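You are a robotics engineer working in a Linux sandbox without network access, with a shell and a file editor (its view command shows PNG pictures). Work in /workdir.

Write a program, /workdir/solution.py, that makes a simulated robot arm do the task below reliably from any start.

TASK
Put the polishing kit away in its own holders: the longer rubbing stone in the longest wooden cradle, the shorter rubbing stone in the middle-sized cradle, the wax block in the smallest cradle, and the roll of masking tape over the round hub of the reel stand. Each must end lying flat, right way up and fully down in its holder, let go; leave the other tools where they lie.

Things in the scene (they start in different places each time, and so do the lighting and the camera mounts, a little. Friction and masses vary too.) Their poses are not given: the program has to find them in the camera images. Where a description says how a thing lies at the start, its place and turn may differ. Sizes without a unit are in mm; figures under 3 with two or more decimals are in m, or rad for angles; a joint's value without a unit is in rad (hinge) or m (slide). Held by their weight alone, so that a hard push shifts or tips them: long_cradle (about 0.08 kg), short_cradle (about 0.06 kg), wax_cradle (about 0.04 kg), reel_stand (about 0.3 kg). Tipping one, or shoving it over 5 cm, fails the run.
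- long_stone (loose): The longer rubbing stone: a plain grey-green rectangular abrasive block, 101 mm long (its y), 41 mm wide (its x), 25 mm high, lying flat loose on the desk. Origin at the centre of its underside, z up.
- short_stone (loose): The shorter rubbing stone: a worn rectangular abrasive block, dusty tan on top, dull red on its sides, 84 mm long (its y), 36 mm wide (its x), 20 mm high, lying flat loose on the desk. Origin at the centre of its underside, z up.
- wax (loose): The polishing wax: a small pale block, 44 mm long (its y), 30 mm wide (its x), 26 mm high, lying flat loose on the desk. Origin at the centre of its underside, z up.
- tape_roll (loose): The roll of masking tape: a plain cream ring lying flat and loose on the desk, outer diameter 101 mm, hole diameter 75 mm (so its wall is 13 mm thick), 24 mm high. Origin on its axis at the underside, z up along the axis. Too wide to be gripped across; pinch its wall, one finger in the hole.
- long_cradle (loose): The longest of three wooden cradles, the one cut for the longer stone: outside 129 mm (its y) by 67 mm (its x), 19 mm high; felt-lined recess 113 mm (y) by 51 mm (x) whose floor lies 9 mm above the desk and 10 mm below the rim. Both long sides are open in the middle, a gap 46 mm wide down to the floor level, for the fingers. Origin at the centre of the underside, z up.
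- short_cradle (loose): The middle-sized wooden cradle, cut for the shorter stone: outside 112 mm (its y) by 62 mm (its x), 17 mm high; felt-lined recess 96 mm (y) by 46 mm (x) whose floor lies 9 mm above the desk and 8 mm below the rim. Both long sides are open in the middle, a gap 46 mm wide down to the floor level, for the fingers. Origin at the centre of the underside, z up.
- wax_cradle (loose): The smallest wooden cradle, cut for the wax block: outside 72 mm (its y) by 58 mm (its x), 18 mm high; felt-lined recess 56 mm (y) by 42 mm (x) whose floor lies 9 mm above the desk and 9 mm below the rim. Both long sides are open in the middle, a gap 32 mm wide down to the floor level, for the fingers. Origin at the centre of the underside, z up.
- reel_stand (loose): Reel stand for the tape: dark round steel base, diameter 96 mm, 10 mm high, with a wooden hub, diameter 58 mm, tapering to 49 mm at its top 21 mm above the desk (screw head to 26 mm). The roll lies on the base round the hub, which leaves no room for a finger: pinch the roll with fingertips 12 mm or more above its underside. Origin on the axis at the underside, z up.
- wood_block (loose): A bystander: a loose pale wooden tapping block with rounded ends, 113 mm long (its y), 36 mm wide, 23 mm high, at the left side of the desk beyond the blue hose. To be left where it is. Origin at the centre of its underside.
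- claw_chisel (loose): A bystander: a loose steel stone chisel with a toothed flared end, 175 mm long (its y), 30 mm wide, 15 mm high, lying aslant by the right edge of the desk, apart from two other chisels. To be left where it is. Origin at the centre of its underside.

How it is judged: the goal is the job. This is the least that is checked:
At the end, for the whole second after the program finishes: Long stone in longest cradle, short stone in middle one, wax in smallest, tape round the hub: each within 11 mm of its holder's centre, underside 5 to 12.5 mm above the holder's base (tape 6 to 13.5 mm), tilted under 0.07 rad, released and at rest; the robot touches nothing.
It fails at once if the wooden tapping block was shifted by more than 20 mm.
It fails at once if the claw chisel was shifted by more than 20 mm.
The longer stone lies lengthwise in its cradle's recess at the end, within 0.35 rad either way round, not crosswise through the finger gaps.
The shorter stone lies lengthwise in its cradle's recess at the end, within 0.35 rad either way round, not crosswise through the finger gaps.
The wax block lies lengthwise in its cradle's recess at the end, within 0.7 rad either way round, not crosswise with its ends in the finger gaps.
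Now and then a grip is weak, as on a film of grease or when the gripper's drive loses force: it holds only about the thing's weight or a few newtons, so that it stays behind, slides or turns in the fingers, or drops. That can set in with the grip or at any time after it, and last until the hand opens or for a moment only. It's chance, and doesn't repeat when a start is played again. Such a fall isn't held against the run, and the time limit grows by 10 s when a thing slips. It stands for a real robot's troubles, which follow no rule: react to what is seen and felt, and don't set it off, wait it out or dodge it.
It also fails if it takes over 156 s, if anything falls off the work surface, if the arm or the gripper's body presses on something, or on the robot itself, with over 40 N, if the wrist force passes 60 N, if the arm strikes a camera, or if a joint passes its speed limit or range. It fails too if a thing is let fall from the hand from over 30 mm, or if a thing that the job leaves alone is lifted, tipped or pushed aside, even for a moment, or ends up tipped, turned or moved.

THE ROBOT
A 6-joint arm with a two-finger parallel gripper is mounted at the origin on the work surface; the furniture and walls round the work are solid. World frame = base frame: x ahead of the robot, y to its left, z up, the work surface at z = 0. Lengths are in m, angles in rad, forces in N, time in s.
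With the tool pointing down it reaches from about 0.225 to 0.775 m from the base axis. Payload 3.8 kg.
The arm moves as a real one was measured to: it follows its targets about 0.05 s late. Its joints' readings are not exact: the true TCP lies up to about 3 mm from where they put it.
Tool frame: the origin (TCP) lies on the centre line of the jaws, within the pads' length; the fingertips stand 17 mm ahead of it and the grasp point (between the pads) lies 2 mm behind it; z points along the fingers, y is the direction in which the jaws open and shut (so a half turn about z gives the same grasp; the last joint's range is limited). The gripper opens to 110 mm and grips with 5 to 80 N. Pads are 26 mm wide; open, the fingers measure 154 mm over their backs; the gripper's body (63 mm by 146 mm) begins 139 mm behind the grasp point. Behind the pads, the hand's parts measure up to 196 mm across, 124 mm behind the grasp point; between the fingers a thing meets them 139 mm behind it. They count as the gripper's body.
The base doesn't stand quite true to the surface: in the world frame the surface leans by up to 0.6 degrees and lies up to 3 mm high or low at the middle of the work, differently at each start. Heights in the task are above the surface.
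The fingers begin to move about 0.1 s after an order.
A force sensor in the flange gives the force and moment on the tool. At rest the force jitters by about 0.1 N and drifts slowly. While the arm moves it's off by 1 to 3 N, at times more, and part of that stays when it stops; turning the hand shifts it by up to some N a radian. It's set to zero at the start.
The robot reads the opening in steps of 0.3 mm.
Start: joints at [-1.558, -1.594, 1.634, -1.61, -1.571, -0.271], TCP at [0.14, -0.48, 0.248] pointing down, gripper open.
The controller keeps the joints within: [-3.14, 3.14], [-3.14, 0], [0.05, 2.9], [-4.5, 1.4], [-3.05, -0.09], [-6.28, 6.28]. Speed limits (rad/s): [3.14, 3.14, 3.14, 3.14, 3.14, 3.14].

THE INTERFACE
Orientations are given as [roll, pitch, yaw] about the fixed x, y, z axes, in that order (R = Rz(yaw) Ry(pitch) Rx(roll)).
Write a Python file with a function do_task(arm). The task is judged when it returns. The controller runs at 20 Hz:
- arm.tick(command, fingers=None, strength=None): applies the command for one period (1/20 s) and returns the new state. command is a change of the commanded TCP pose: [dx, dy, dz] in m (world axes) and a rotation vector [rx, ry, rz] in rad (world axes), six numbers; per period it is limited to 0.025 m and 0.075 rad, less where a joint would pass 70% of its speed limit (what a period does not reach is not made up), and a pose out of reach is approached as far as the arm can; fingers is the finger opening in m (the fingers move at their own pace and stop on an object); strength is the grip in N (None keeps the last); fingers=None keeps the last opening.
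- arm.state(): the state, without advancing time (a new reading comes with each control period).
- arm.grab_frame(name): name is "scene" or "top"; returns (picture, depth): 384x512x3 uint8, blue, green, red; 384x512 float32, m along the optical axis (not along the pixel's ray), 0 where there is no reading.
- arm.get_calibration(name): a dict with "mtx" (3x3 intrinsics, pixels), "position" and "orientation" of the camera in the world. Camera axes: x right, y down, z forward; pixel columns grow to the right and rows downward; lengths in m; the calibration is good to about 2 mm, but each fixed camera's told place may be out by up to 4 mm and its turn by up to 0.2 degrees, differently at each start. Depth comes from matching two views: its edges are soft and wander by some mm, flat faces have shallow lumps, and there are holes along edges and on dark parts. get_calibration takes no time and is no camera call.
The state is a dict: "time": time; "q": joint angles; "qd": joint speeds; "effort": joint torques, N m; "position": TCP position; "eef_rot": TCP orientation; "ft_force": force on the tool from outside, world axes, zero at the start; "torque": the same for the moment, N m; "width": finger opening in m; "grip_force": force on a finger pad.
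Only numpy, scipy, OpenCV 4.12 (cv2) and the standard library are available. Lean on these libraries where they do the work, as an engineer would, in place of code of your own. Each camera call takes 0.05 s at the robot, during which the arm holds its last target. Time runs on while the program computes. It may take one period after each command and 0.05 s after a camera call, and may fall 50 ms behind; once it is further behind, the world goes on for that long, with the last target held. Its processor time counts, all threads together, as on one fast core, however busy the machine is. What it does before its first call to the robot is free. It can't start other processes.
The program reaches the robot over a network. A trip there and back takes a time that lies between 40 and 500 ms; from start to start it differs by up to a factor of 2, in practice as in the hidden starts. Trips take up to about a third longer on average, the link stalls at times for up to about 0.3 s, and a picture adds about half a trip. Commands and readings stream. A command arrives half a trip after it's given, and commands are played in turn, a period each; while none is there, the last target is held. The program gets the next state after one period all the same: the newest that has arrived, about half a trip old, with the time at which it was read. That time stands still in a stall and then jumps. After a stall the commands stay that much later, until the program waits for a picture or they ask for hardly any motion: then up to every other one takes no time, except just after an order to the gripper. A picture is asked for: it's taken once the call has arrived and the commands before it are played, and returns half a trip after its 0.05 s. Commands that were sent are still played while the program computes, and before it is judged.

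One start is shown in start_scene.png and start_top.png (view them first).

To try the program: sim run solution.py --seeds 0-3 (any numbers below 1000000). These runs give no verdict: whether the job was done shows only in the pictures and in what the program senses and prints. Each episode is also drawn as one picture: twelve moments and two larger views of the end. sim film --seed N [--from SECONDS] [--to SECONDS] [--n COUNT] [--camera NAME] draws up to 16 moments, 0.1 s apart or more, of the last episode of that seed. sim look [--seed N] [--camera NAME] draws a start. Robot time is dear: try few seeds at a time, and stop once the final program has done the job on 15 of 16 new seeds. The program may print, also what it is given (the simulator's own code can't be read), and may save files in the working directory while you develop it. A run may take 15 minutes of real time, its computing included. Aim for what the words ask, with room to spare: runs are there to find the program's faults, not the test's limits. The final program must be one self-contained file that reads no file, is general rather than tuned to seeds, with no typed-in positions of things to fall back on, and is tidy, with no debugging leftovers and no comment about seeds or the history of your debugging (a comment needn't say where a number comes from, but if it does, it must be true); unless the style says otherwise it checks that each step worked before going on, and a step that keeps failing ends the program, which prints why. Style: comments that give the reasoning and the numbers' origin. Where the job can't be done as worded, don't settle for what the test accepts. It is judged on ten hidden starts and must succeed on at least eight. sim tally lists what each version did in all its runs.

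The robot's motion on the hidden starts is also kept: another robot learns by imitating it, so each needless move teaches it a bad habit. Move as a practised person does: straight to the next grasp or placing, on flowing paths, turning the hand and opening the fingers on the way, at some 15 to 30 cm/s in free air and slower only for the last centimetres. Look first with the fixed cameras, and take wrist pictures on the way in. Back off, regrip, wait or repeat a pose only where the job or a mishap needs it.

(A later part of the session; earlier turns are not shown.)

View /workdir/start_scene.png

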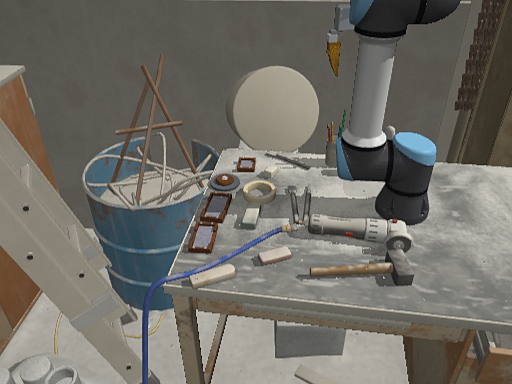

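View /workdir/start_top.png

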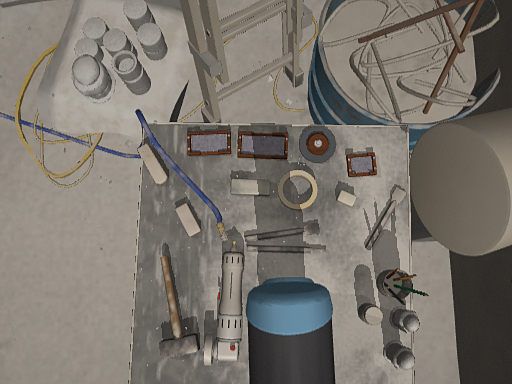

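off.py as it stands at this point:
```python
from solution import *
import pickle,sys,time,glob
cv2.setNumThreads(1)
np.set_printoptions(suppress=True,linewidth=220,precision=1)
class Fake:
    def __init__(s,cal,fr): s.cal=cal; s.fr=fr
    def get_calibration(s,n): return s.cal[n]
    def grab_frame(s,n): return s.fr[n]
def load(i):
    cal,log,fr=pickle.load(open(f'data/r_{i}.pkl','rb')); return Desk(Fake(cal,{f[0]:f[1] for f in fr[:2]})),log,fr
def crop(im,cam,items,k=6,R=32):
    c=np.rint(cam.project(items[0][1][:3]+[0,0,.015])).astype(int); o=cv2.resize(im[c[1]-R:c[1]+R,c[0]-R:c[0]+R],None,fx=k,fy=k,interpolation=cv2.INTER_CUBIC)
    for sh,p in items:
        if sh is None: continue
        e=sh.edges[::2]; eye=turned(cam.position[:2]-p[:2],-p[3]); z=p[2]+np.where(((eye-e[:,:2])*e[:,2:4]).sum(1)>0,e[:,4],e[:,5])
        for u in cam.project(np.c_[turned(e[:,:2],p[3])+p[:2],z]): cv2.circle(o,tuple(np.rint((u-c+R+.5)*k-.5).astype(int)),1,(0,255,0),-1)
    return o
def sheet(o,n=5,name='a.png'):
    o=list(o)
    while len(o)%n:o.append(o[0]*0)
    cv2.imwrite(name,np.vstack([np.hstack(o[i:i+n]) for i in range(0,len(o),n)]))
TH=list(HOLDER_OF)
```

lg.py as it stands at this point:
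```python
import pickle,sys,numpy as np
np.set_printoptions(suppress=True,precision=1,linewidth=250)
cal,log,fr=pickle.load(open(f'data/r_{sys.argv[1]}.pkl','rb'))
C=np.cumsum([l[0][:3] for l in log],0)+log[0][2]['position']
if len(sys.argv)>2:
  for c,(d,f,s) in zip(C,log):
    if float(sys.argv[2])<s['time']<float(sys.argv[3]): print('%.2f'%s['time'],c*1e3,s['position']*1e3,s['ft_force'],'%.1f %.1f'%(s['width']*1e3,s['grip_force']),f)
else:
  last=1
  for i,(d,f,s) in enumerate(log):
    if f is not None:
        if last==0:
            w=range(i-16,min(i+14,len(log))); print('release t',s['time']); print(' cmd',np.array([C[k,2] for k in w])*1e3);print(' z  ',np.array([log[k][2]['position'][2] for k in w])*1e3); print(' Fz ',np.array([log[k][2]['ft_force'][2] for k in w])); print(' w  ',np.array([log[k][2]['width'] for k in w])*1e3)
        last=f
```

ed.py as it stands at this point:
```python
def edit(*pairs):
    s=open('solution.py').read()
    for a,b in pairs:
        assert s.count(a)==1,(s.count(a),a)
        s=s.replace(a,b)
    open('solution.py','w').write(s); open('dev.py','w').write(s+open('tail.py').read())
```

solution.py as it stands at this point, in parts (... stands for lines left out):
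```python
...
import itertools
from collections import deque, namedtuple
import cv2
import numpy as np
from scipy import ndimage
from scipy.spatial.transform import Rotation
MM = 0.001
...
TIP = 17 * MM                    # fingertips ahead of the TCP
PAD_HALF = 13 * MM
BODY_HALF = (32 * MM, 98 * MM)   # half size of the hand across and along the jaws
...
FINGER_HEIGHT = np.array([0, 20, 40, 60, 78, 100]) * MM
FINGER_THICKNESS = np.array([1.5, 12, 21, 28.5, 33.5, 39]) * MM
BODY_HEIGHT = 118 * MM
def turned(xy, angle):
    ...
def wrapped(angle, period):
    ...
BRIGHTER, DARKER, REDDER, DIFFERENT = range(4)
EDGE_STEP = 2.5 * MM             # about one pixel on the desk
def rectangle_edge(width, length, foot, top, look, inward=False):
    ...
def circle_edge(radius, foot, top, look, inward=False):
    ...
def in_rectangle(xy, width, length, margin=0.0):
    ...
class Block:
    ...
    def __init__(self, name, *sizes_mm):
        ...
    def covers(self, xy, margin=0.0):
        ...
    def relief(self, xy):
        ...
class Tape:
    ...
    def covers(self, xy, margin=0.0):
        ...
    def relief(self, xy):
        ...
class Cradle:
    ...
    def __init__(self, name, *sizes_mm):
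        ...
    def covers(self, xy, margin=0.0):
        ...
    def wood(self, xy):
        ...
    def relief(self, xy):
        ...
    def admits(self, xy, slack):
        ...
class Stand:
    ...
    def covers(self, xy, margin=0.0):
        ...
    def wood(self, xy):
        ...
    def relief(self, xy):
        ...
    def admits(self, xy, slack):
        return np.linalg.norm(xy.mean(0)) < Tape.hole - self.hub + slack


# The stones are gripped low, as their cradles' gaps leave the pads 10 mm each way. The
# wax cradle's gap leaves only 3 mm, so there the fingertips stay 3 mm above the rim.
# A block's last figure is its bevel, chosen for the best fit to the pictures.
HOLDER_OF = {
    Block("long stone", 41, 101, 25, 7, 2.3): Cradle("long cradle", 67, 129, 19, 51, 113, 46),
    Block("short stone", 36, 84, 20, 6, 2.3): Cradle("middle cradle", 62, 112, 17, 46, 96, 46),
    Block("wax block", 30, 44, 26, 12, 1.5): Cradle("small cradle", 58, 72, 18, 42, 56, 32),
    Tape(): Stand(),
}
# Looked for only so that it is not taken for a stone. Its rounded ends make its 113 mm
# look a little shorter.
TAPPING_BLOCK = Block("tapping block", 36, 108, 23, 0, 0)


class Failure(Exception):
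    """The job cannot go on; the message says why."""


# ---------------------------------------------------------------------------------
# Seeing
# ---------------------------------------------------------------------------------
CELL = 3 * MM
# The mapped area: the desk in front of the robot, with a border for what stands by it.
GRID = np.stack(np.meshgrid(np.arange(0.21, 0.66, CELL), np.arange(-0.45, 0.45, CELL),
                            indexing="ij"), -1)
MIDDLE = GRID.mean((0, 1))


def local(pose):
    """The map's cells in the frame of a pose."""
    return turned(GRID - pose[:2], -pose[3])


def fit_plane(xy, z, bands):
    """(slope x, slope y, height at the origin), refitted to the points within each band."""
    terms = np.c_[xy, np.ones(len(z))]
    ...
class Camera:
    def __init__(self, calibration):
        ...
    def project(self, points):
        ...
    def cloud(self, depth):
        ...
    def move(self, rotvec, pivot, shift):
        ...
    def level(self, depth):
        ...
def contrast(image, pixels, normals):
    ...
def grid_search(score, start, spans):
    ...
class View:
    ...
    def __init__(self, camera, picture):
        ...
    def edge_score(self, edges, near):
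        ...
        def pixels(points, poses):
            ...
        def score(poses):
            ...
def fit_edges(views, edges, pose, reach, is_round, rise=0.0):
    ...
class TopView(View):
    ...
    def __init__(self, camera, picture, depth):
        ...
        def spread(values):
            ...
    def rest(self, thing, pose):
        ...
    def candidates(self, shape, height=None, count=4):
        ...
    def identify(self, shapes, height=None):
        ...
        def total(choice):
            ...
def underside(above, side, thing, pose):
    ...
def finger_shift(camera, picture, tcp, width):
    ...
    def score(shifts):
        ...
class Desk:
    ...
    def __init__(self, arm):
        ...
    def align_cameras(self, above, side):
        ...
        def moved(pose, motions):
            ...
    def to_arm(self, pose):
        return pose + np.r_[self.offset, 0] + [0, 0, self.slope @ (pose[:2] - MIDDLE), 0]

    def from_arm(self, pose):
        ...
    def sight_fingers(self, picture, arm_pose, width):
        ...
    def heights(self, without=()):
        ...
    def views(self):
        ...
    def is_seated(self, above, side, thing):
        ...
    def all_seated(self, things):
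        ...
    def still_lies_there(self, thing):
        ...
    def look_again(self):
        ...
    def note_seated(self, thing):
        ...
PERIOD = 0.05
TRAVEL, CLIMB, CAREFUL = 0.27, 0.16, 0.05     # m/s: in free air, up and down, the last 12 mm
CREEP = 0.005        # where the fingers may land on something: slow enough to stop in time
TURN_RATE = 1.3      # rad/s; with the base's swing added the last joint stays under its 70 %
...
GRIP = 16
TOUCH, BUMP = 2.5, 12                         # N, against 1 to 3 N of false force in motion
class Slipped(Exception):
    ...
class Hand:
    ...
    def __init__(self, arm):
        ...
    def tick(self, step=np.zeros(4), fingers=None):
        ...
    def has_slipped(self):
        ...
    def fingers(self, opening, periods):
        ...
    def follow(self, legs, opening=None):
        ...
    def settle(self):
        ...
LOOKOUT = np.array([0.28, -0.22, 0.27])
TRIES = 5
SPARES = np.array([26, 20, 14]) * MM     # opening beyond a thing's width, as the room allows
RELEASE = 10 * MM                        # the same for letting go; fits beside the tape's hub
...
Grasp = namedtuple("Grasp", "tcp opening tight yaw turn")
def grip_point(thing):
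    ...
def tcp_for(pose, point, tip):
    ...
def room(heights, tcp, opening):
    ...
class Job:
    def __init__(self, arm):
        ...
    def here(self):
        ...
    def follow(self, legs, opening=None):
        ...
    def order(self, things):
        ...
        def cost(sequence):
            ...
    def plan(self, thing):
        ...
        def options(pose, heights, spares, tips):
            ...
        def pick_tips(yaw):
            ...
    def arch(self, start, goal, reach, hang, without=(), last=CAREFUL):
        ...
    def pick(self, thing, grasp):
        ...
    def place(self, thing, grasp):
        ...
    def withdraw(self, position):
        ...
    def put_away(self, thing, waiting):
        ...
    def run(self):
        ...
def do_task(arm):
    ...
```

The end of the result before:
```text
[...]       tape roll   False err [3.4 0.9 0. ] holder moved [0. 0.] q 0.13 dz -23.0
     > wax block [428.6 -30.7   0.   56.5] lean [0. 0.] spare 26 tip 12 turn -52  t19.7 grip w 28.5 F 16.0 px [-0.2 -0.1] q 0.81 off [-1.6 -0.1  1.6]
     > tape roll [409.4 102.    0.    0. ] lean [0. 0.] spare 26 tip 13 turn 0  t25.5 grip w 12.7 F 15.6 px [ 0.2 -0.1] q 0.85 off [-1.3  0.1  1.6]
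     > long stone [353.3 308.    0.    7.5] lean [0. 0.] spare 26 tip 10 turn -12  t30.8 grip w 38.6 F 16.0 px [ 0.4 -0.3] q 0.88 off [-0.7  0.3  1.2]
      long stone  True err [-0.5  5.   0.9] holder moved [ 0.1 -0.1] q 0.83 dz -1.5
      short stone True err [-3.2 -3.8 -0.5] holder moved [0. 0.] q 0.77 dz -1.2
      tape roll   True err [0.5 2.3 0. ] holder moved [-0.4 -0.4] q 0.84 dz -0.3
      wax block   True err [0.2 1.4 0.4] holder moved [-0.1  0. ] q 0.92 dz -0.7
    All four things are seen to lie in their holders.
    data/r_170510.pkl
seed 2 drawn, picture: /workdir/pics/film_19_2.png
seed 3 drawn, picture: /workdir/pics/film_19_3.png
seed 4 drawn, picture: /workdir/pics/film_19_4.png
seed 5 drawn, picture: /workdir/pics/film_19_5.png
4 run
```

```bash
cd /workdir; cat > t6.py <<'E'
from off import *
rows=[]
for i in sys.argv[1:]:
    D,log,fr=load(i); A0=TopView(D.top,*fr[0][1]); A=TopView(D.top,*[f for f in fr if f[0]=='top'][-1][1]); X=[];Y=[]
    cal=pickle.load(open(f'data/r_{i}.pkl','rb'))[0]; pl=[Camera(cal[f[0]]).level(f[1][1]) for f in fr[:2]]
    for t in TH:
        h=HOLDER_OF[t]; home=D.pose[h]
        b=fit_edges([A0],t.face,D.pose[t],3*MM,t.is_round)[0]; p=fit_edges([A],t.face,home+[0,0,h.seat,0],7*MM,t.is_round)[0]
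        print('  %-12s'%t.name,'from',D.pose[t][[0,1,3]]*[1e3,1e3,57],'to',home[:2]*1e3,'top-joint',(b-D.pose[t])[:2]*1e3,'err',(p-home)[:2]*1e3)
        X.append(home[1]-b[1]);Y.append((p-home)[:2]); rows.append([X[-1],*Y[-1]])
    print(i,'planes',pl[0]*1e3,pl[1]*1e3,'slope/offset of err vs dy',np.polyfit(X,Y,1).T.ravel()*1e3)
r=np.array(rows); c=np.polyfit(r[:,0],r[:,1:],1); print(c.T*1e3, (r[:,1:]-r[:,:1]*c[0]-c[1]).std(0)*1e3, r[:,1:].std(0)*1e3,abs(r[:,1:]).max(0)*1e3)
E
python3 t6.py 385195 473662 922444 948922 170510; python3 lg.py 948922
```

View /workdir/pics/film_19_5.png

```text
  long stone   from [ 399.2 -185.5   37.5] to [551.8  54.9] top-joint [0.3 0.8] err [-2.5 -2.7]
  short stone  from [440.8 -46.5 133.6] to [544.1 195.8] top-joint [ 0.1 -0.8] err [-1.3  0.9]
  wax block    from [441.4 116.8  59.2] to [551.1 -92.8] top-joint [-0.4  0.5] err [-1.2  0.4]
  tape roll    from [370.1 303.8   0. ] to [ 528.6 -218.6] top-joint [-0.7  0.6] err [-0.7  5.9]
385195 planes [-9.5  1.8 -1.8] [-0.5  2.9 -1.4] slope/offset of err vs dy [-1.6 -1.5 -7.9  0.6]
  long stone   from [ 399.8 -152.   140.1] to [547.4 -68.1] top-joint [-0.1 -0.2] err [-2.8  1.3]
  short stone  from [430.3 118.5  77.2] to [ 528.7 -228.5] top-joint [-0.2 -0.4] err [0.  4.3]
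  wax block    from [420.3 -22.1 145. ] to [542.5  72.4] top-joint [-0.2 -0.2] err [-1.8  0.7]
  tape roll    from [359.7 284.6   0. ] to [556.8 196. ] top-joint [-0.3  0.7] err [-1.1  4.5]
473662 planes [5.2 9.8 3.6] [ 8.4  7.5 -3.8] slope/offset of err vs dy [-5.4 -1.8 -8.   2.2]
  long stone   from [426.2  97.1   2.6] to [ 529.2 -229.1] top-joint [0.2 0.1] err [ 0.5 -0.9]
  short stone  from [433.3 -42.4 167.7] to [548.5 190.2] top-joint [ 0.4 -0.1] err [-1.6 -0.9]
  wax block    from [396.7 308.  167.2] to [521.3 -64.4] top-joint [0.2 0.4] err [0.7 2.1]
  tape roll    from [ 413.9 -170.1    0. ] to [543.3  52.5] top-joint [-0.2 -0.1] err [1.3 1.8]
922444 planes [14.   1.6 -3.3] [14.5 -1.9 -0.3] slope/offset of err vs dy [-1.4  0.1 -0.5  0.5]
  long stone   from [361.5 288.   27.6] to [ 528.6 -230.3] top-joint [-0.4  0.4] err [0.  3.2]
  short stone  from [ 417.6 -160.6   40.7] to [554.3 194.9] top-joint [-0.2  0.1] err [-2.1 -3.4]
  wax block    from [421.2 114.5 165.1] to [542.  -96.4] top-joint [ 0.3 -0.1] err [-0.5  0.3]
  tape roll    from [417.8 -24.7   0. ] to [549.4  55.1] top-joint [-0.3  0. ] err [-1.3 -2. ]
948922 planes [-6.4 -1.9  1.2] [-5.2 -3.2  6.8] slope/offset of err vs dy [-2.5 -1.2 -7.6 -1. ]
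  long stone   from [353.3 307.9   7.5] to [ 533.9 -109.6] top-joint [0.2 0.5] err [-1.3  4.5]
  short stone  from [ 413.2 -159.    24.5] to [552.2  55.5] top-joint [0.2 0.2] err [-3.5 -4. ]
  wax block    from [428.8 -30.6  56.3] to [ 517.8 -242.1] top-joint [-0.2 -0.2] err [-0.5  1.4]
  tape roll    from [417.5  97.3   0. ] to [549.3 193.3] top-joint [0.  0.1] err [0.2 2.1]
170510 planes [0.7 9.3 0.4] [3.2 5.5 4.9] slope/offset of err vs dy [ -1.9  -1.4 -10.    0.2]
[[-2.1 -1.1]
 [-6.6  0.5]] [1.  1.9] [1.2 2.7] [3.5 5.9]
release t 9.0
 cmd [57.  52.3 47.6 43.3 39.7 37.  35.  33.6 32.7 32.2 31.9 31.8 31.8 31.8 31.8 31.8 31.8 31.8 31.8 31.8 31.9 32.3 33.4 35.5 38.8 43.2 48.4 53.9 59.1 63.6]
 z   [74.3 73.6 72.7 71.7 69.4 67.7 66.5 63.3 56.3 51.5 46.9 42.6 39.7 36.8 34.8 33.2 32.7 32.6 32.5 32.6 32.6 32.6 32.6 32.6 32.3 32.  31.9 31.9 32.3 33. ]
 Fz  [-2.1 -2.6 -1.5 -1.7 -2.8 -1.8 -1.4 -2.4 -3.1 -2.5 -2.7 -3.4 -2.7 -3.  -2.4  1.2 10.  12.3 13.7 12.9 12.4 12.5 12.3 12.3  0.   0.3  0.4  0.6  0.1  0.7]
 w   [34.7 34.7 34.7 34.7 34.7 34.7 34.7 34.7 34.7 34.7 34.7 34.7 34.7 34.7 34.7 34.7 34.7 34.7 34.7 34.7 34.7 34.7 34.7 34.7 41.2 44.3 45.4 45.7 46.  46. ]
release t 15.575
 cmd [51.6 47.  43.4 40.7 38.7 37.3 36.4 35.9 35.6 35.5 35.5 35.5 35.5 35.5 35.5 35.5 35.5 35.5 35.5 35.5 35.6 36.  37.1 39.2 42.5 47.  52.3 58.  63.4 68.1]
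 z   [81.  80.2 78.8 76.5 73.1 68.5 63.3 59.6 56.8 51.5 47.6 45.6 42.2 39.7 36.5 36.  35.9 35.9 35.9 35.9 35.9 35.9 35.9 35.9 35.9 35.9 35.6 35.6 35.9 36.8]
 Fz  [-3.  -1.6 -4.4 -2.6 -2.1 -2.1 -3.5 -3.1 -4.1 -3.4 -3.3 -2.6 -3.4 -2.7 -2.7  6.7  8.1  8.5  8.2  7.8  8.   7.8  7.6  7.9  0.9  0.9  0.5  0.3 -0.   0. ]
 w   [39.2 39.2 39.2 39.2 39.2 39.2 39.2 39.2 39.2 39.2 39.2 39.2 39.2 39.2 39.2 39.2 39.2 39.2 39.2 39.2 39.2 39.2 39.2 39.2 42.3 42.3 49.9 50.8 50.8 51. ]
release t 20.6167
 cmd [72.7 68.  63.1 58.3 54.  50.4 47.6 45.6 44.2 43.3 42.8 42.5 42.4 42.4 42.4 42.4 42.4 42.4 42.4 42.4 42.5 42.9 44.  46.  49.3 53.5 58.6 63.8 68.8 73. ]
 z   [85.9 86.2 86.1 85.6 84.6 82.9 80.2 78.5 75.1 70.6 64.9 60.  56.9 53.3 49.9 46.6 45.6 45.2 44.8 44.6 44.4 44.4 44.4 44.4 43.6 42.7 42.5 42.5 43.  44.2]
 Fz  [-0.6  0.1 -1.8 -0.2  0.4  0.1  1.   1.2  0.3 -0.  -0.7 -0.8 -0.5 -0.5 -0.4 10.3 26.  31.  34.  34.8 34.7 35.  34.4 34.6 -0.7  0.4  0.5  0.2  0.3 -0.2]
 w   [12.4 12.4 12.4 12.4 12.4 12.4 12.4 12.4 12.4 12.4 12.4 12.4 12.4 12.4 12.4 12.4 12.7 12.7 13.  13.  13.  13.  13.  13.  19.2 22.3 23.4 23.7 24.  24. ]
release t 25.4
 cmd [62.2 58.4 54.5 50.8 47.6 45.1 43.3 42.1 41.3 40.8 40.6 40.5 40.5 40.5 40.5 40.5 40.5 40.5 40.5 40.5 40.6 41.  42.1 44.2 47.5 52.1 57.9 64.4 71.  77.4]
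 z   [77.4 76.4 75.3 73.9 71.5 69.3 67.9 65.3 61.7 55.8 52.  47.2 44.7 43.2 41.9 41.2 41.1 41.  41.  41.  41.  41.  41.  41.  41.  40.7 40.5 40.6 40.6 40.6]
 Fz  [-2.5 -2.  -2.4 -1.4  0.4 -0.   0.2 -1.4 -1.7 -2.2 -1.6 -1.1 -1.2 -1.7 -1.7  5.3  8.3  9.5  9.4  9.2  9.2  9.1  9.   9.   0.3  0.2  0.4  0.7  0.4  0.4]
 w   [28.5 28.5 28.5 28.5 28.5 28.5 28.5 28.5 28.5 28.5 28.5 28.5 28.5 28.5 28.5 28.5 28.5 28.5 28.5 28.5 28.5 28.5 28.5 28.5 33.  37.5 39.2 39.8 39.8 39.8]
```

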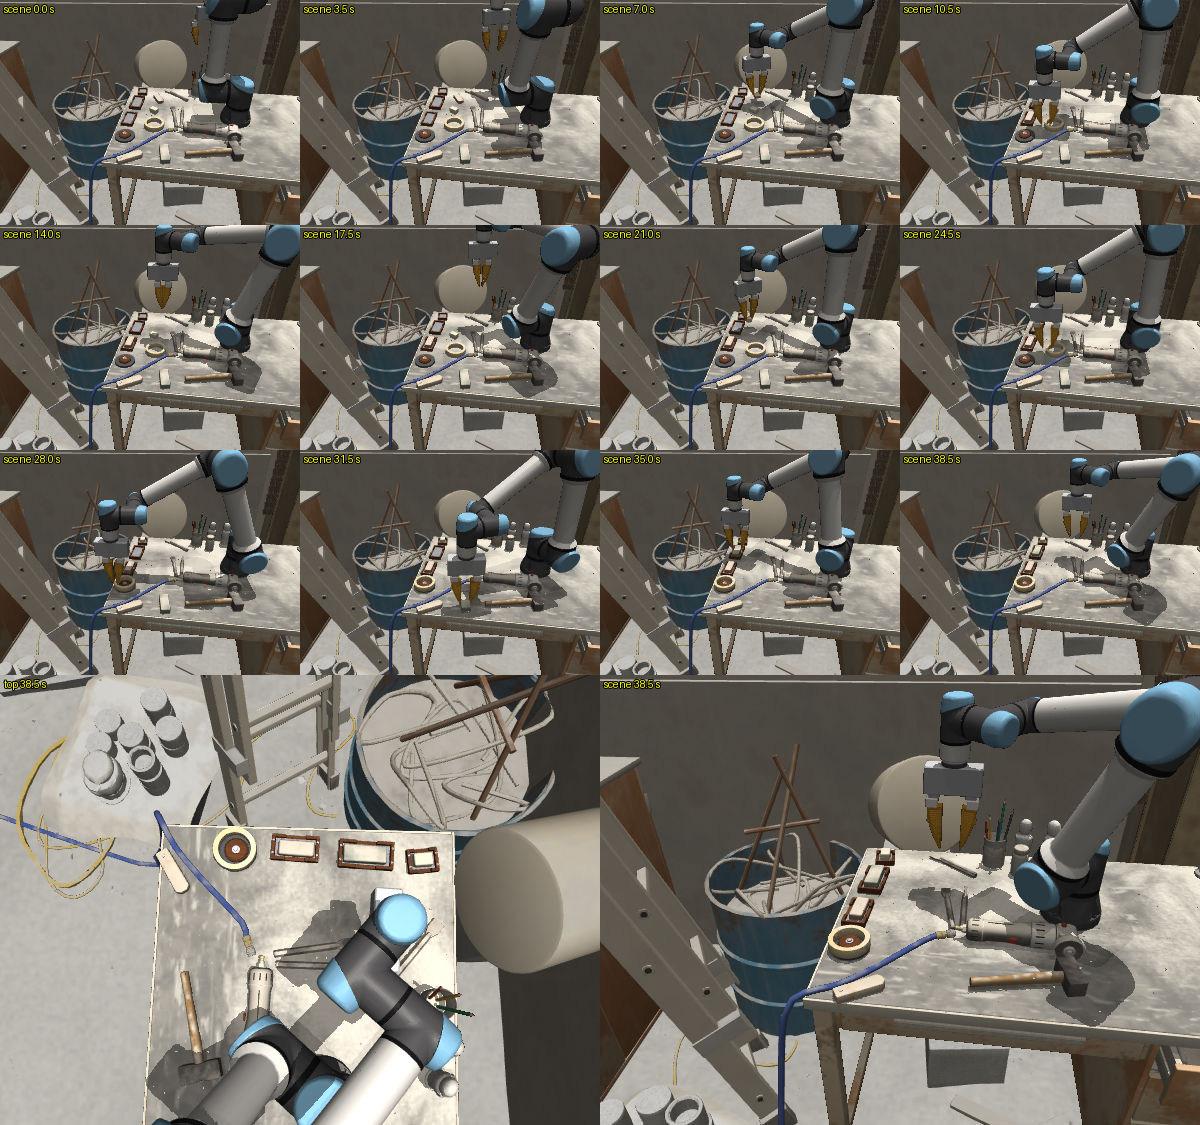

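```bash
cd /workdir; cat > t7.py <<'E'
from off import *
g=np.stack(np.meshgrid(np.arange(.2,.63,.002),np.arange(-.33,.42,.002),indexing='ij'),-1); P=np.dstack([g,np.full(g.shape[:2],.002)])
for n in('top','scene'):
  ims=[];pz=[]
  for s in range(8):
    d=pickle.load(open(f'data/s{s}.pkl','rb')); c=Camera(d[n]['cal']); pz.append(c.level(d[n]['f'][0][1])[2]*1e3)
    im=cv2.remap(np.mean([f[0] for f in d[n]['f']],(0,3)).astype('f4'),c.project(P).astype('f4'),None,cv2.INTER_CUBIC); im=np.log(im.clip(20)); im=cv2.GaussianBlur(im,(0,0),1)-cv2.GaussianBlur(im,(0,0),5)
    ims.append((128+120*np.tanh(im*12)).astype('u1'))
  M=np.zeros((8,8))
  for a in range(8):
    p=cv2.goodFeaturesToTrack(ims[a],1500,.005,5)
    for b in range(8):
        q,st,er=cv2.calcOpticalFlowPyrLK(ims[a],ims[b],p,None,winSize=(21,21),maxLevel=1); k=(st.ravel()==1)&(er.ravel()<16)
        A,inl=cv2.estimateAffine2D(p[k],q[k],ransacReprojThreshold=.6); M[a,b]=(A[0,0]-1)*1e3
  sc=M.mean(0); print(n,'plane z',np.array(pz),'\n y scale permille',sc,'+-',(M-M.mean(1,keepdims=True)).std(0).mean(),'fit',np.polyfit(pz,sc,1).round(3).tolist(),'resid',(sc-np.polyval(np.polyfit(pz,sc,1),pz)).std())
E
python3 t7.py
```

```text
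top plane z [ 9.  -1.8  3.6 -3.3  1.2  0.4  3.2  0. ] 
 y scale permille [-2.8  0.7 -0.7  2.5 -0.7 -3.2  2.3  2. ] +- 0.2625283268525171 fit [-0.324, 0.519] resid 1.7598694967887734
scene plane z [ 3.6 -1.6 -4.   0.1  7.4  4.6  6.1  2.4] 
 y scale permille [ 2.   1.6  0.   2.1 -1.4 -0.6  0.  -4.2] +- 0.6988152572382498 fit [-0.161, 0.319] resid 1.8790197736292167
```

```bash
cd /workdir; python3 - <<'E'
from ed import edit
edit(('''        return pose + np.r_[self.offset, 0] + [0, 0, self.slope @ (pose[:2] - MIDDLE), 0]
''','''        away = pose[:2] - MIDDLE
        return pose + np.r_[self.offset, 0] + np.r_[STRETCH * away, self.slope @ away, 0]
'''),
("MIDDLE = GRID.mean((0, 1))\n",'''MIDDLE = GRID.mean((0, 1))
# Distances read this much longer to the arm than to the cameras: the slope of placing
# error against length of carry, measured over 20 placings.
STRETCH = 0.0065
'''))
E
cat > stress.py <<'E'

_place=Job.place; _run=Job.run; _n={}
def _place2(s,t,g):
    r=s.arm
    if not hasattr(r,'rng'): r.rng=np.random.default_rng(int(r.cal['top']['position'][0]*1e7)); r.who=r.rng.permutation(4)[:2]
    _n[t]=_n.get(t,0)+1
    if _n[t]==1 and list(HOLDER_OF).index(t) in r.who:
        goal=s.desk.pose[HOLDER_OF[t]][:2]+turned(grip_point(t),g.yaw+g.turn); d0=np.linalg.norm(goal-s.hand.pose[:2]); at=r.rng.uniform(.01,min(d0,.15)); st={'k':None}
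        def tick(c,f=None,x=None):
            if st['k'] is None and np.linalg.norm(goal-s.hand.pose[:2])<at: st['k']=0; f=t.grip_width+.008; print('   DROP at %.0f'%(at*1e3))
            elif st['k'] is not None:
                st['k']+=1
                if st['k']==3: f=0.; del r.tick
            return _Rec.tick(r,c,f,x)
        r.tick=tick
    return _place(s,t,g)
Job.place=_place2
E
cat > touch.py <<'E'
_run=Job.run
def _run2(s):
    p=min((s.desk.pose[t].copy() for t in HOLDER_OF),key=lambda p:abs(p[1]+.03)); _run(s)
    p[3]=s.here()[3]; p[2]=TIP+.004; s.follow([(p+[0,0,.04,0],.2),(p,.06)]); 
    for i in range(10): s.hand.tick()
    f0=s.hand.state['ft_force'][2]
    for i in range(100):
        s.hand.tick(np.array([0,0,-.00015,0]))
        if s.hand.state['ft_force'][2]>f0+1.5: break
    print('TOUCH true-est mm %.1f'%((s.hand.state['position'][2]-s.desk.to_arm(p)[2]+.004)*1e3))
    for i in range(5): s.hand.tick(np.array([0,0,.003,0]))
Job.run=_run2
E
cat dev.py stress.py touch.py > dev2.py; sim run dev2.py --seeds 6-9 | grep -v "False err.*dz -[12][0-9]"
```

```text
seed 6: ran (65.69 s, 8.27 s of it while the program computed)
  peaks (forces smoothed over 0.04 s; joint_speed as a share of its limit): {'wrist_N': 34.77, 'joint_speed': 0.41}
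  printed:
     > wax block [425.7 -50.    0.   69.1] lean [0. 0.] spare 26 tip 12 turn -65  t5.8 grip w 28.8 F 16.0 px [-0.7  0.2] q 0.77 off [-2.1 -0.5  2.5]
     > tape roll [ 417.  -175.8    0.     0. ] lean [0. 0.] spare 26 tip 13 turn -0  t10.7 grip w 14.4 F 15.9 px [-0.2  0.4] q 0.85 off [-2.5 -0.8  3. ]
       DROP at 113
    The tape roll slipped from the fingers.
      wax block   True err [ 0.7 -0.2 -0.2] holder moved [0. 0.] q 0.83 dz -0.9
     > tape roll [481.4 123.9  10.7   0. ] lean [11.4 -6.2] spare 26 tip 34 turn 0  t21.1 grip w 14.9 F 15.4 px [0.4 0.5] q 0.72 off [-1.8 -0.9  3.7]
    The tape roll was not felt to land on its seat (-6.0 mm).
      wax block   True err [ 0.7 -0.2 -0.2] holder moved [0. 0.] q 0.83 dz -1.4
      tape roll   True err [2.  1.1 0. ] holder moved [-0.5 -0.1] q 0.77 dz 1.1
     > long stone [349.4 301.    0.    1.2] lean [0. 0.] spare 26 tip 7 turn -2  t31.0 grip w 39.2 F 16.0 px [0.9 0.4] q 0.93 off [-0.2 -2.4  3. ]
       DROP at 118
    The long stone slipped from the fingers.
      wax block   True err [ 0.7 -0.2 -0.2] holder moved [0.  0.1] q 0.83 dz -0.9
      tape roll   True err [2.  1.1 0. ] holder moved [0. 0.] q 0.77 dz 1.3
     > long stone [456.5  94.7   0.    4. ] lean [0. 0.] spare 26 tip 7 turn -10 TIGHTThe hand met something on its way to the long stone.
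      wax block   True err [ 0.7 -0.2 -0.2] holder moved [0. 0.] q 0.83 dz -0.5
      tape roll   True err [2. 1. 0.] holder moved [0. 0.] q 0.77 dz 0.9
     > long stone [456.6  94.8   0.    4.1] lean [0. 0.] spare 26 tip 7 turn -10 TIGHTThe hand met something on its way to the long stone.
      wax block   True err [ 0.7 -0.2 -0.2] holder moved [0. 0.] q 0.83 dz -0.6
      tape roll   True err [2. 1. 0.] holder moved [0. 0.] q 0.77 dz 1.0
     > long stone [456.6  94.9   0.    4.1] lean [0. 0.] spare 26 tip 7 turn -10 TIGHTThe hand met something on its way to the long stone.
      wax block   True err [ 0.7 -0.2 -0.2] holder moved [0. 0.] q 0.83 dz -0.6
      tape roll   True err [2. 1. 0.] holder moved [0. 0.] q 0.77 dz 1.0
     > long stone [456.5  94.8   0.    4. ] lean [0. 0.] spare 26 tip 7 turn -10 TIGHTThe hand met something on its way to the long stone.
      wax block   True err [ 0.7 -0.2 -0.2] holder moved [ 0.1 -0.1] q 0.83 dz -1.6
      tape roll   True err [2. 1. 0.] holder moved [0. 0.] q 0.77 dz 0.4
    Stopped: the long stone is still not in its holder after 5 tries.
    data/r_281967.pkl
seed 7: stopped at 19.37 s: the force at the wrist passed 60 N (19.37 s, 1.26 s of it while the program computed)
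  peaks (forces smoothed over 0.04 s; joint_speed as a share of its limit): {'wrist_N': 61.16, 'joint_speed': 0.42}
  printed:
     > short stone [433.5 -70.9   0.   83.9] lean [0. 0.] spare 26 tip 6 turn -89  t5.9 grip w 34.7 F 16.0 px [0.  1.2] q 0.69 off [ 0.2 -2.4  2.3]
     > tape roll [ 385.8 -164.8    0.     0. ] lean [0. 0.] spare 26 tip 13 turn -0  t10.9 grip w 14.1 F 16.4 px [-0.2  0.6] q 0.82 off [-0.1 -3.1  3. ]
     > long stone [337.7 275.2   0.  143.2] lean [0. 0.] spare 26 tip 7 turn 42  t17.1 grip w 39.2 F 16.0 px [0.8 0. ] q 0.73 off [ 1.3 -3.5  2.6]
       DROP at 51
    data/r_940225.pkl
seed 8: ran (43.36 s, 2.99 s of it while the program computed)
  peaks (forces smoothed over 0.04 s; joint_speed as a share of its limit): {'wrist_N': 52.91, 'joint_speed': 0.27}
  printed:
     > short stone [ 391.  -166.     0.    95.4] lean [0. 0.] spare 26 tip 6 turn 82  t5.8 grip w 34.4 F 16.0 px [-0.4  0.3] q 0.54 off [-1.2 -0.7  1.4]
     > long stone [333.8 293.    0.  172.5] lean [0. 0.] spare 26 tip 7 turn 8  t11.8 grip w 39.2 F 16.0 px [0.6 0.4] q 0.79 off [-0.1 -1.5  1.4]
       DROP at 104
    The long stone slipped from the fingers.
      short stone True err [-0.7  3.3 -1.4] holder moved [0. 0.] q 0.84 dz -2.4
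     > long stone [478.3  77.9   0.   12.4] lean [0. 0.] spare 26 tip 7 turn -25  t21.5 grip w 39.2 F 16.0 px [-0.1 -0.1] q 0.85 off [-0.2 -1.6  1.3]
     > wax block [433.1 111.7   0.   13. ] lean [0. 0.] spare 26 tip 12 turn -14  t25.9 grip w 28.5 F 16.0 px [0.2 0.2] q 0.82 off [ 0.1 -1.6  1.4]
     > tape roll [424.8 -28.9   0.    0. ] lean [0. 0.] spare 26 tip 13 turn 0  t30.7 grip w 13.5 F 15.9 px [-0.3  0. ] q 0.79 off [-0.3 -1.8  1.4]
       DROP at 28
    The tape roll slipped from the fingers.
      long stone  True err [-0.5 -0.2  0. ] holder moved [0. 0.] q 0.72 dz -1.6
      short stone True err [-0.7  3.5 -1.6] holder moved [0. 0.] q 0.84 dz -2.1
      wax block   True err [ 0.7 -2.   1.1] holder moved [0. 0.] q 0.87 dz -0.8
      tape roll   True err [5.2 1.3 0. ] holder moved [0. 0.] q 0.73 dz -0.6
    TOUCH true-est mm -1.0
    All four things are seen to lie in their holders.
    data/r_529027.pkl
seed 9: stopped at 25.70 s: the force at the wrist passed 60 N (25.7 s, 2.47 s of it while the program computed)
  peaks (forces smoothed over 0.04 s; joint_speed as a share of its limit): {'wrist_N': 60.02, 'joint_speed': 0.55}
  printed:
     > wax block [ 394.  -155.4    0.    54.8] lean [0. 0.] spare 26 tip 12 turn -54  t6.1 grip w 28.8 F 16.0 px [-0.4  0.6] q 0.84 off [-1.2 -1.3  0.4]
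       DROP at 70
    The wax block was not felt to land on its seat (+19.7 mm).
      wax block   False err [-0.7  9.7  4.4] holder moved [2.3 0.4] q 0.67 dz -2.1
      wax block   True err [-3.8 -1.8  9.4] holder moved [0.  0.1] q 0.69 dz -0.2
     > long stone [430.5 -58.1   0.  109.2] lean [0. 0.] spare 26 tip 7 turn 72  t17.7 grip w 39.2 F 16.0 px [0.2 0.2] q 0.81 off [-0.7 -1.4  0.6]
     > short stone [433.8 109.5   0.   71.9] lean [0. 0.] spare 26 tip 6 turn -66  t23.6 grip w 34.4 F 16.0 px [0.  0.4] q 0.83 off [-0.7 -2.   0.9]
       DROP at 44
    data/r_366561.pkl
seed 6 drawn, picture: /workdir/pics/film_23_6.png
seed 7 drawn, picture: /workdir/pics/film_23_7.png
seed 8 drawn, picture: /workdir/pics/film_23_8.png
seed 9 drawn, picture: /workdir/pics/film_23_9.png
4 run
```

```bash
cd /workdir; python3 lg.py 940225 18.5 20; echo; python3 lg.py 366561 25.0 26; echo; python3 lg.py 529027 31.9 33.0; echo;python3 lg.py 366561 7.0 8.4; cat > t8.py <<'E'
from off import *
o=[]
for i,ks in(('281967',[1,3]),('529027',[1]),('366561',[1,2])):
    D,log,fr=load(i); tops=[k for k,f in enumerate(fr) if f[0]=='top']
    for k in ks:
        c=np.array([.5,.11 if i!='366561' else D.pose[HOLDER_OF[TH[2]]][1],0,0]); o.append(np.vstack([crop(fr[tops[k]][1][0],D.top,[(None,c)],4,48),crop(fr[tops[k]+1][1][0],D.scene,[(None,c)],4,48)]))
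sheet(o)
E
python3 t8.py
```

View /workdir/a.png

```text
18.52 [486.1 102.1  83.5] [428.2 168.7  86.6] [ 1.  -0.9 -1.3] 39.2 16.0 None
18.55 [494.9  91.9  82.5] [434.1 161.9  86.8] [-0.6 -0.8 -1.5] 39.2 16.0 None
18.60 [503.7  81.8  81.4] [443.  151.7  86.9] [ 0.6 -0.7 -3.9] 39.2 16.0 None
18.66 [512.2  72.   80.1] [453.3 139.9  86.5] [ 2.1  0.4 -3.9] 39.2 16.0 None
18.71 [520.1  62.9  78.4] [462.1 129.7  85.9] [-1.  -0.2 -2.3] 39.2 16.0 0.049
18.76 [527.1  54.8  75.9] [470.9 119.5  85. ] [ 0.7 -1.1 -3.2] 39.2 16.0 None
18.80 [532.9  48.2  72.5] [478.2 111.1  84.2] [ 1.4  0.1 -1.8] 39.2 16.0 None
18.85 [537.2  43.3  68.1] [487.  100.9  83.2] [ 2.5 -0.4 -0. ] 39.2 16.0 0.0
18.91 [540.   40.   63.1] [497.3  89.1  82. ] [-1.8 -0.6 -1.4] 39.2 16.0 None
18.96 [541.7  38.   57.9] [506.   79.1  80.8] [ 0.3 -0.6 -2.2] 39.2 16.0 None
19.00 [542.5  37.1  52.8] [513.   71.   79.7] [ 1.4 -1.1 -2.6] 39.2 16.0 None
19.05 [542.7  36.9  48.2] [520.9  62.   77.9] [ 1.1 -1.2 -3.1] 39.2 16.0 None
19.11 [542.8  36.8  44.5] [528.9  52.9  74.9] [ 2.7 -1.   0.7] 45.7 0.0 None
19.16 [542.8  36.8  41.6] [534.3  46.7  71.3] [ 2.4 -2.   0.8] 47.9 0.0 None
19.19 [542.8  36.8  39.5] [537.   43.5  68.4] [ 2.1 -1.8 -0.4] 48.5 0.0 None

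25.05 [535.6  59.2  57.7] [488.1  82.1  67.7] [-0.2  0.4 -2.6] 34.4 16.0 None
25.10 [539.5  57.3  54.6] [494.5  79.1  67.6] [-0.8  1.8 -0.9] 34.4 16.0 None
25.15 [542.5  55.8  51. ] [500.8  76.   67.1] [ 0.3  2.  -1.1] 34.4 16.0 None
25.20 [544.5  54.9  47.2] [507.1  73.   66.2] [-0.2  1.9 -1.2] 34.4 16.0 None
25.25 [545.6  54.4  43.4] [513.4  69.9  65. ] [-0.8 -0.3 -3.3] 34.4 16.0 None
25.30 [546.1  54.1  40. ] [519.6  66.9  63.7] [-0.7  0.4  0.1] 40.0 0.0 None
25.35 [546.2  54.1  37.1] [525.7  64.   62.1] [-0.6 -0.3  0.3] 42.6 0.0 None
25.40 [546.2  54.   34.9] [531.3  61.3  60. ] [-0.9 -0.9  0.8] 43.4 0.0 None
25.45 [546.2  54.   33.4] [536.1  59.   57.4] [ 0.2 -0.1  2.4] 34.7 0.0 None
25.49 [546.2  54.   32.3] [539.4  57.4  54.8] [-0.1  0.2  1.1] 21.2 0.0 None

31.91 [ 550.5 -187.2   87.1] [ 517.3 -123.7   94.4] [ 5.6  6.1 -1.5] 13.5 16.0 None
31.96 [ 555.  -196.    83.9] [ 523.5 -135.6   94.1] [ 5.5  7.8 -1.8] 13.5 16.0 0.022
32.02 [ 558.7 -202.9   79.7] [ 531.8 -151.4   93. ] [ 6.3  6.3 -1.6] 13.5 16.0 None
32.08 [ 561.2 -207.9   74.7] [ 537.5 -162.5   91.8] [10.  -2.3 -2.2] 13.5 16.0 None
32.12 [ 562.9 -211.    69.1] [ 541.3 -169.9   90.6] [ 3.6  8.6 -1.6] 13.5 16.0 0.0
32.15 [ 563.7 -212.6   63.5] [ 543.9 -174.6   89.8] [ 4.6  7.1 -1.6] 13.5 16.0 None
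32.20 [ 564.  -213.2   58.1] [ 549.3 -184.9   87.7] [ 6.5  4.7 -0. ] 13.5 16.0 None
32.27 [ 564.1 -213.3   53.4] [ 555.5 -196.8   83.4] [6.6 3.9 0. ] 13.5 16.0 None
32.32 [ 564.1 -213.3   49.7] [ 559.  -203.6   79.1] [6.8 4.  0.6] 18.6 0.0 None
32.37 [ 564.1 -213.3   46.8] [ 561.5 -208.4   74.1] [6.4 4.6 1.1] 20.9 0.0 None
32.42 [ 564.1 -213.3   44.8] [ 563.  -211.4   68.5] [5.4 4.9 0.3] 21.7 0.0 None
32.48 [ 564.1 -213.3   43.4] [ 563.7 -212.9   61.8] [ 5.5  5.9 -0.1] 10.7 0.0 None
32.52 [ 564.1 -213.3   42.4] [ 564.  -213.4   56.6] [ 5.3  6.3 -1.1] 3.7 0.0 None
32.58 [ 564.1 -213.3   42.4] [ 564.  -213.4   52.3] [ 5.8  6.7 -0.9] 1.4 0.0 None
32.62 [ 564.1 -213.3   42.4] [ 564.5 -213.5   49.3] [ 5.8  9.9 28.2] 0.6 14.7 None
32.67 [ 564.1 -213.3   42.4] [ 566.  -213.8   48.5] [ 8.2 13.1 41.5] 0.6 20.2 None
32.68 [ 564.1 -213.3   42.5] [ 566.3 -213.9   48.4] [ 8.9 13.1 42.7] 0.6 21.0 None
32.72 [ 564.1 -213.3   42.9] [ 567. -214.   48.] [10.6 13.3 47.9] 0.6 23.7 None
32.82 [ 564.1 -213.3   44. ] [ 568.3 -214.1   47.5] [13.8 14.3 52.6] 0.6 26.4 None
32.87 [ 564.1 -213.3   46.1] [ 568.4 -214.2   47.5] [13.5 13.8 50.7] 0.6 25.5 None
32.92 [ 564.1 -213.3   49.4] [ 568.4 -214.2   47.5] [13.  13.6 50.3] 0.6 25.3 None
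32.98 [ 563.9 -213.3   54.1] [ 568.4 -214.2   47.6] [12.9 13.5 49.8] 0.6 25.0 None

7.07 [ 496.3 -103.8   72.5] [ 417.4 -144.4   66.7] [-0.3  1.6 -1.7] 28.8 16.0 None
7.12 [507.  -98.3  71.1] [ 426.6 -139.7   69.2] [-0.3 -0.3 -2.3] 28.8 16.0 0.038
7.18 [517.3 -93.1  69.3] [ 440.1 -132.7   71.6] [-0.1 -0.8 -0.9] 28.8 16.0 None
7.23 [526.8 -88.2  66.9] [ 450.8 -127.2   72.8] [-0.3  1.  -1.8] 28.8 16.0 None
7.28 [535. -84.  64.] [ 461.2 -121.9   73.5] [-0.3 -0.6 -2. ] 28.8 16.0 0.0
7.33 [541.6 -80.6  60.5] [ 469.  -117.8   73.7] [-1.6 -1.  -0.2] 28.8 16.0 None
7.38 [546.4 -78.1  56.7] [ 479.5 -112.5   73.6] [ 2.6 -0.9 -0.8] 28.8 16.0 None
7.42 [549.5 -76.5  52.6] [ 487.8 -108.2   73.2] [-3.9 -1.  -0.8] 28.8 16.0 None
7.48 [551.2 -75.7  48.7] [ 499.3 -102.3   72.1] [-1.7 -1.1 -1.3] 28.8 16.0 None
7.53 [551.9 -75.3  45.2] [509.9 -96.9  70.6] [-0.7 -1.3 -1.9] 29.3 9.0 None
7.58 [552.1 -75.2  42.3] [520.  -91.8  68.7] [-1.1 -0.5 -0.2] 34.7 0.0 None
7.63 [552.2 -75.2  40.1] [529.2 -87.1  66.2] [-0.9  0.5  0.3] 36.9 0.0 None
7.68 [552.2 -75.2  38.5] [536.9 -83.   63.1] [-1.  -1.   0.8] 36.9 0.4 None
7.72 [552.2 -75.2  37.5] [541.2 -80.9  60.7] [ 0.7 -0.2 -0.4] 31.0 0.9 None
7.77 [552.2 -75.2  36.8] [546.2 -78.4  57. ] [-0.2 -0.4  5.3] 28.2 16.3 None
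7.82 [552.2 -75.2  36.5] [549.6 -76.8  53.1] [ 0.6 -0.5  3.3] 28.5 15.9 None
7.87 [552.2 -75.2  36.4] [551.5 -75.9  49.3] [-0.2 -1.1  3.1] 28.2 16.0 None
7.92 [552.2 -75.2  36.3] [552.2 -75.5  45.7] [ 0.1 -1.8  7.4] 28.2 16.0 None
7.98 [552.2 -75.2  36.3] [553.  -75.6  42.8] [-3.7 -0.2 23.6] 28.5 16.1 0.04
8.03 [552.2 -75.2  36.3] [553.2 -75.7  41.2] [-4.4 -0.6 25.4] 28.5 16.1 None
8.08 [552.2 -75.2  36.3] [553.3 -75.7  40. ] [-4.3 -0.1 27.1] 28.5 16.1 None
8.12 [552.2 -75.2  36.3] [553.4 -75.8  39.3] [-5.3 -0.3 28.5] 28.5 16.1 None
8.18 [552.2 -75.2  36.4] [553.4 -75.8  38.8] [-5.9 -0.2 28.6] 28.5 16.1 None
8.22 [552.2 -75.2  36.8] [553.4 -75.8  38.5] [-5.8 -0.1 28.8] 28.5 16.1 None
8.28 [552.2 -75.2  37.9] [553.4 -75.8  38.5] [-6.5  0.2 29.5] 28.5 16.1 None
8.32 [552.2 -75.2  40. ] [553.4 -75.8  38.5] [-7.1  0.1 30. ] 28.5 16.1 None
8.36 [552.2 -75.2  43.4] [553.4 -75.8  38.5] [-6.9  0.2 29.9] 28.5 16.1 None
8.38 [552.1 -75.2  48. ] [553.4 -75.8  38.4] [-6.6  0.3 30.1] 28.5 16.1 None
```

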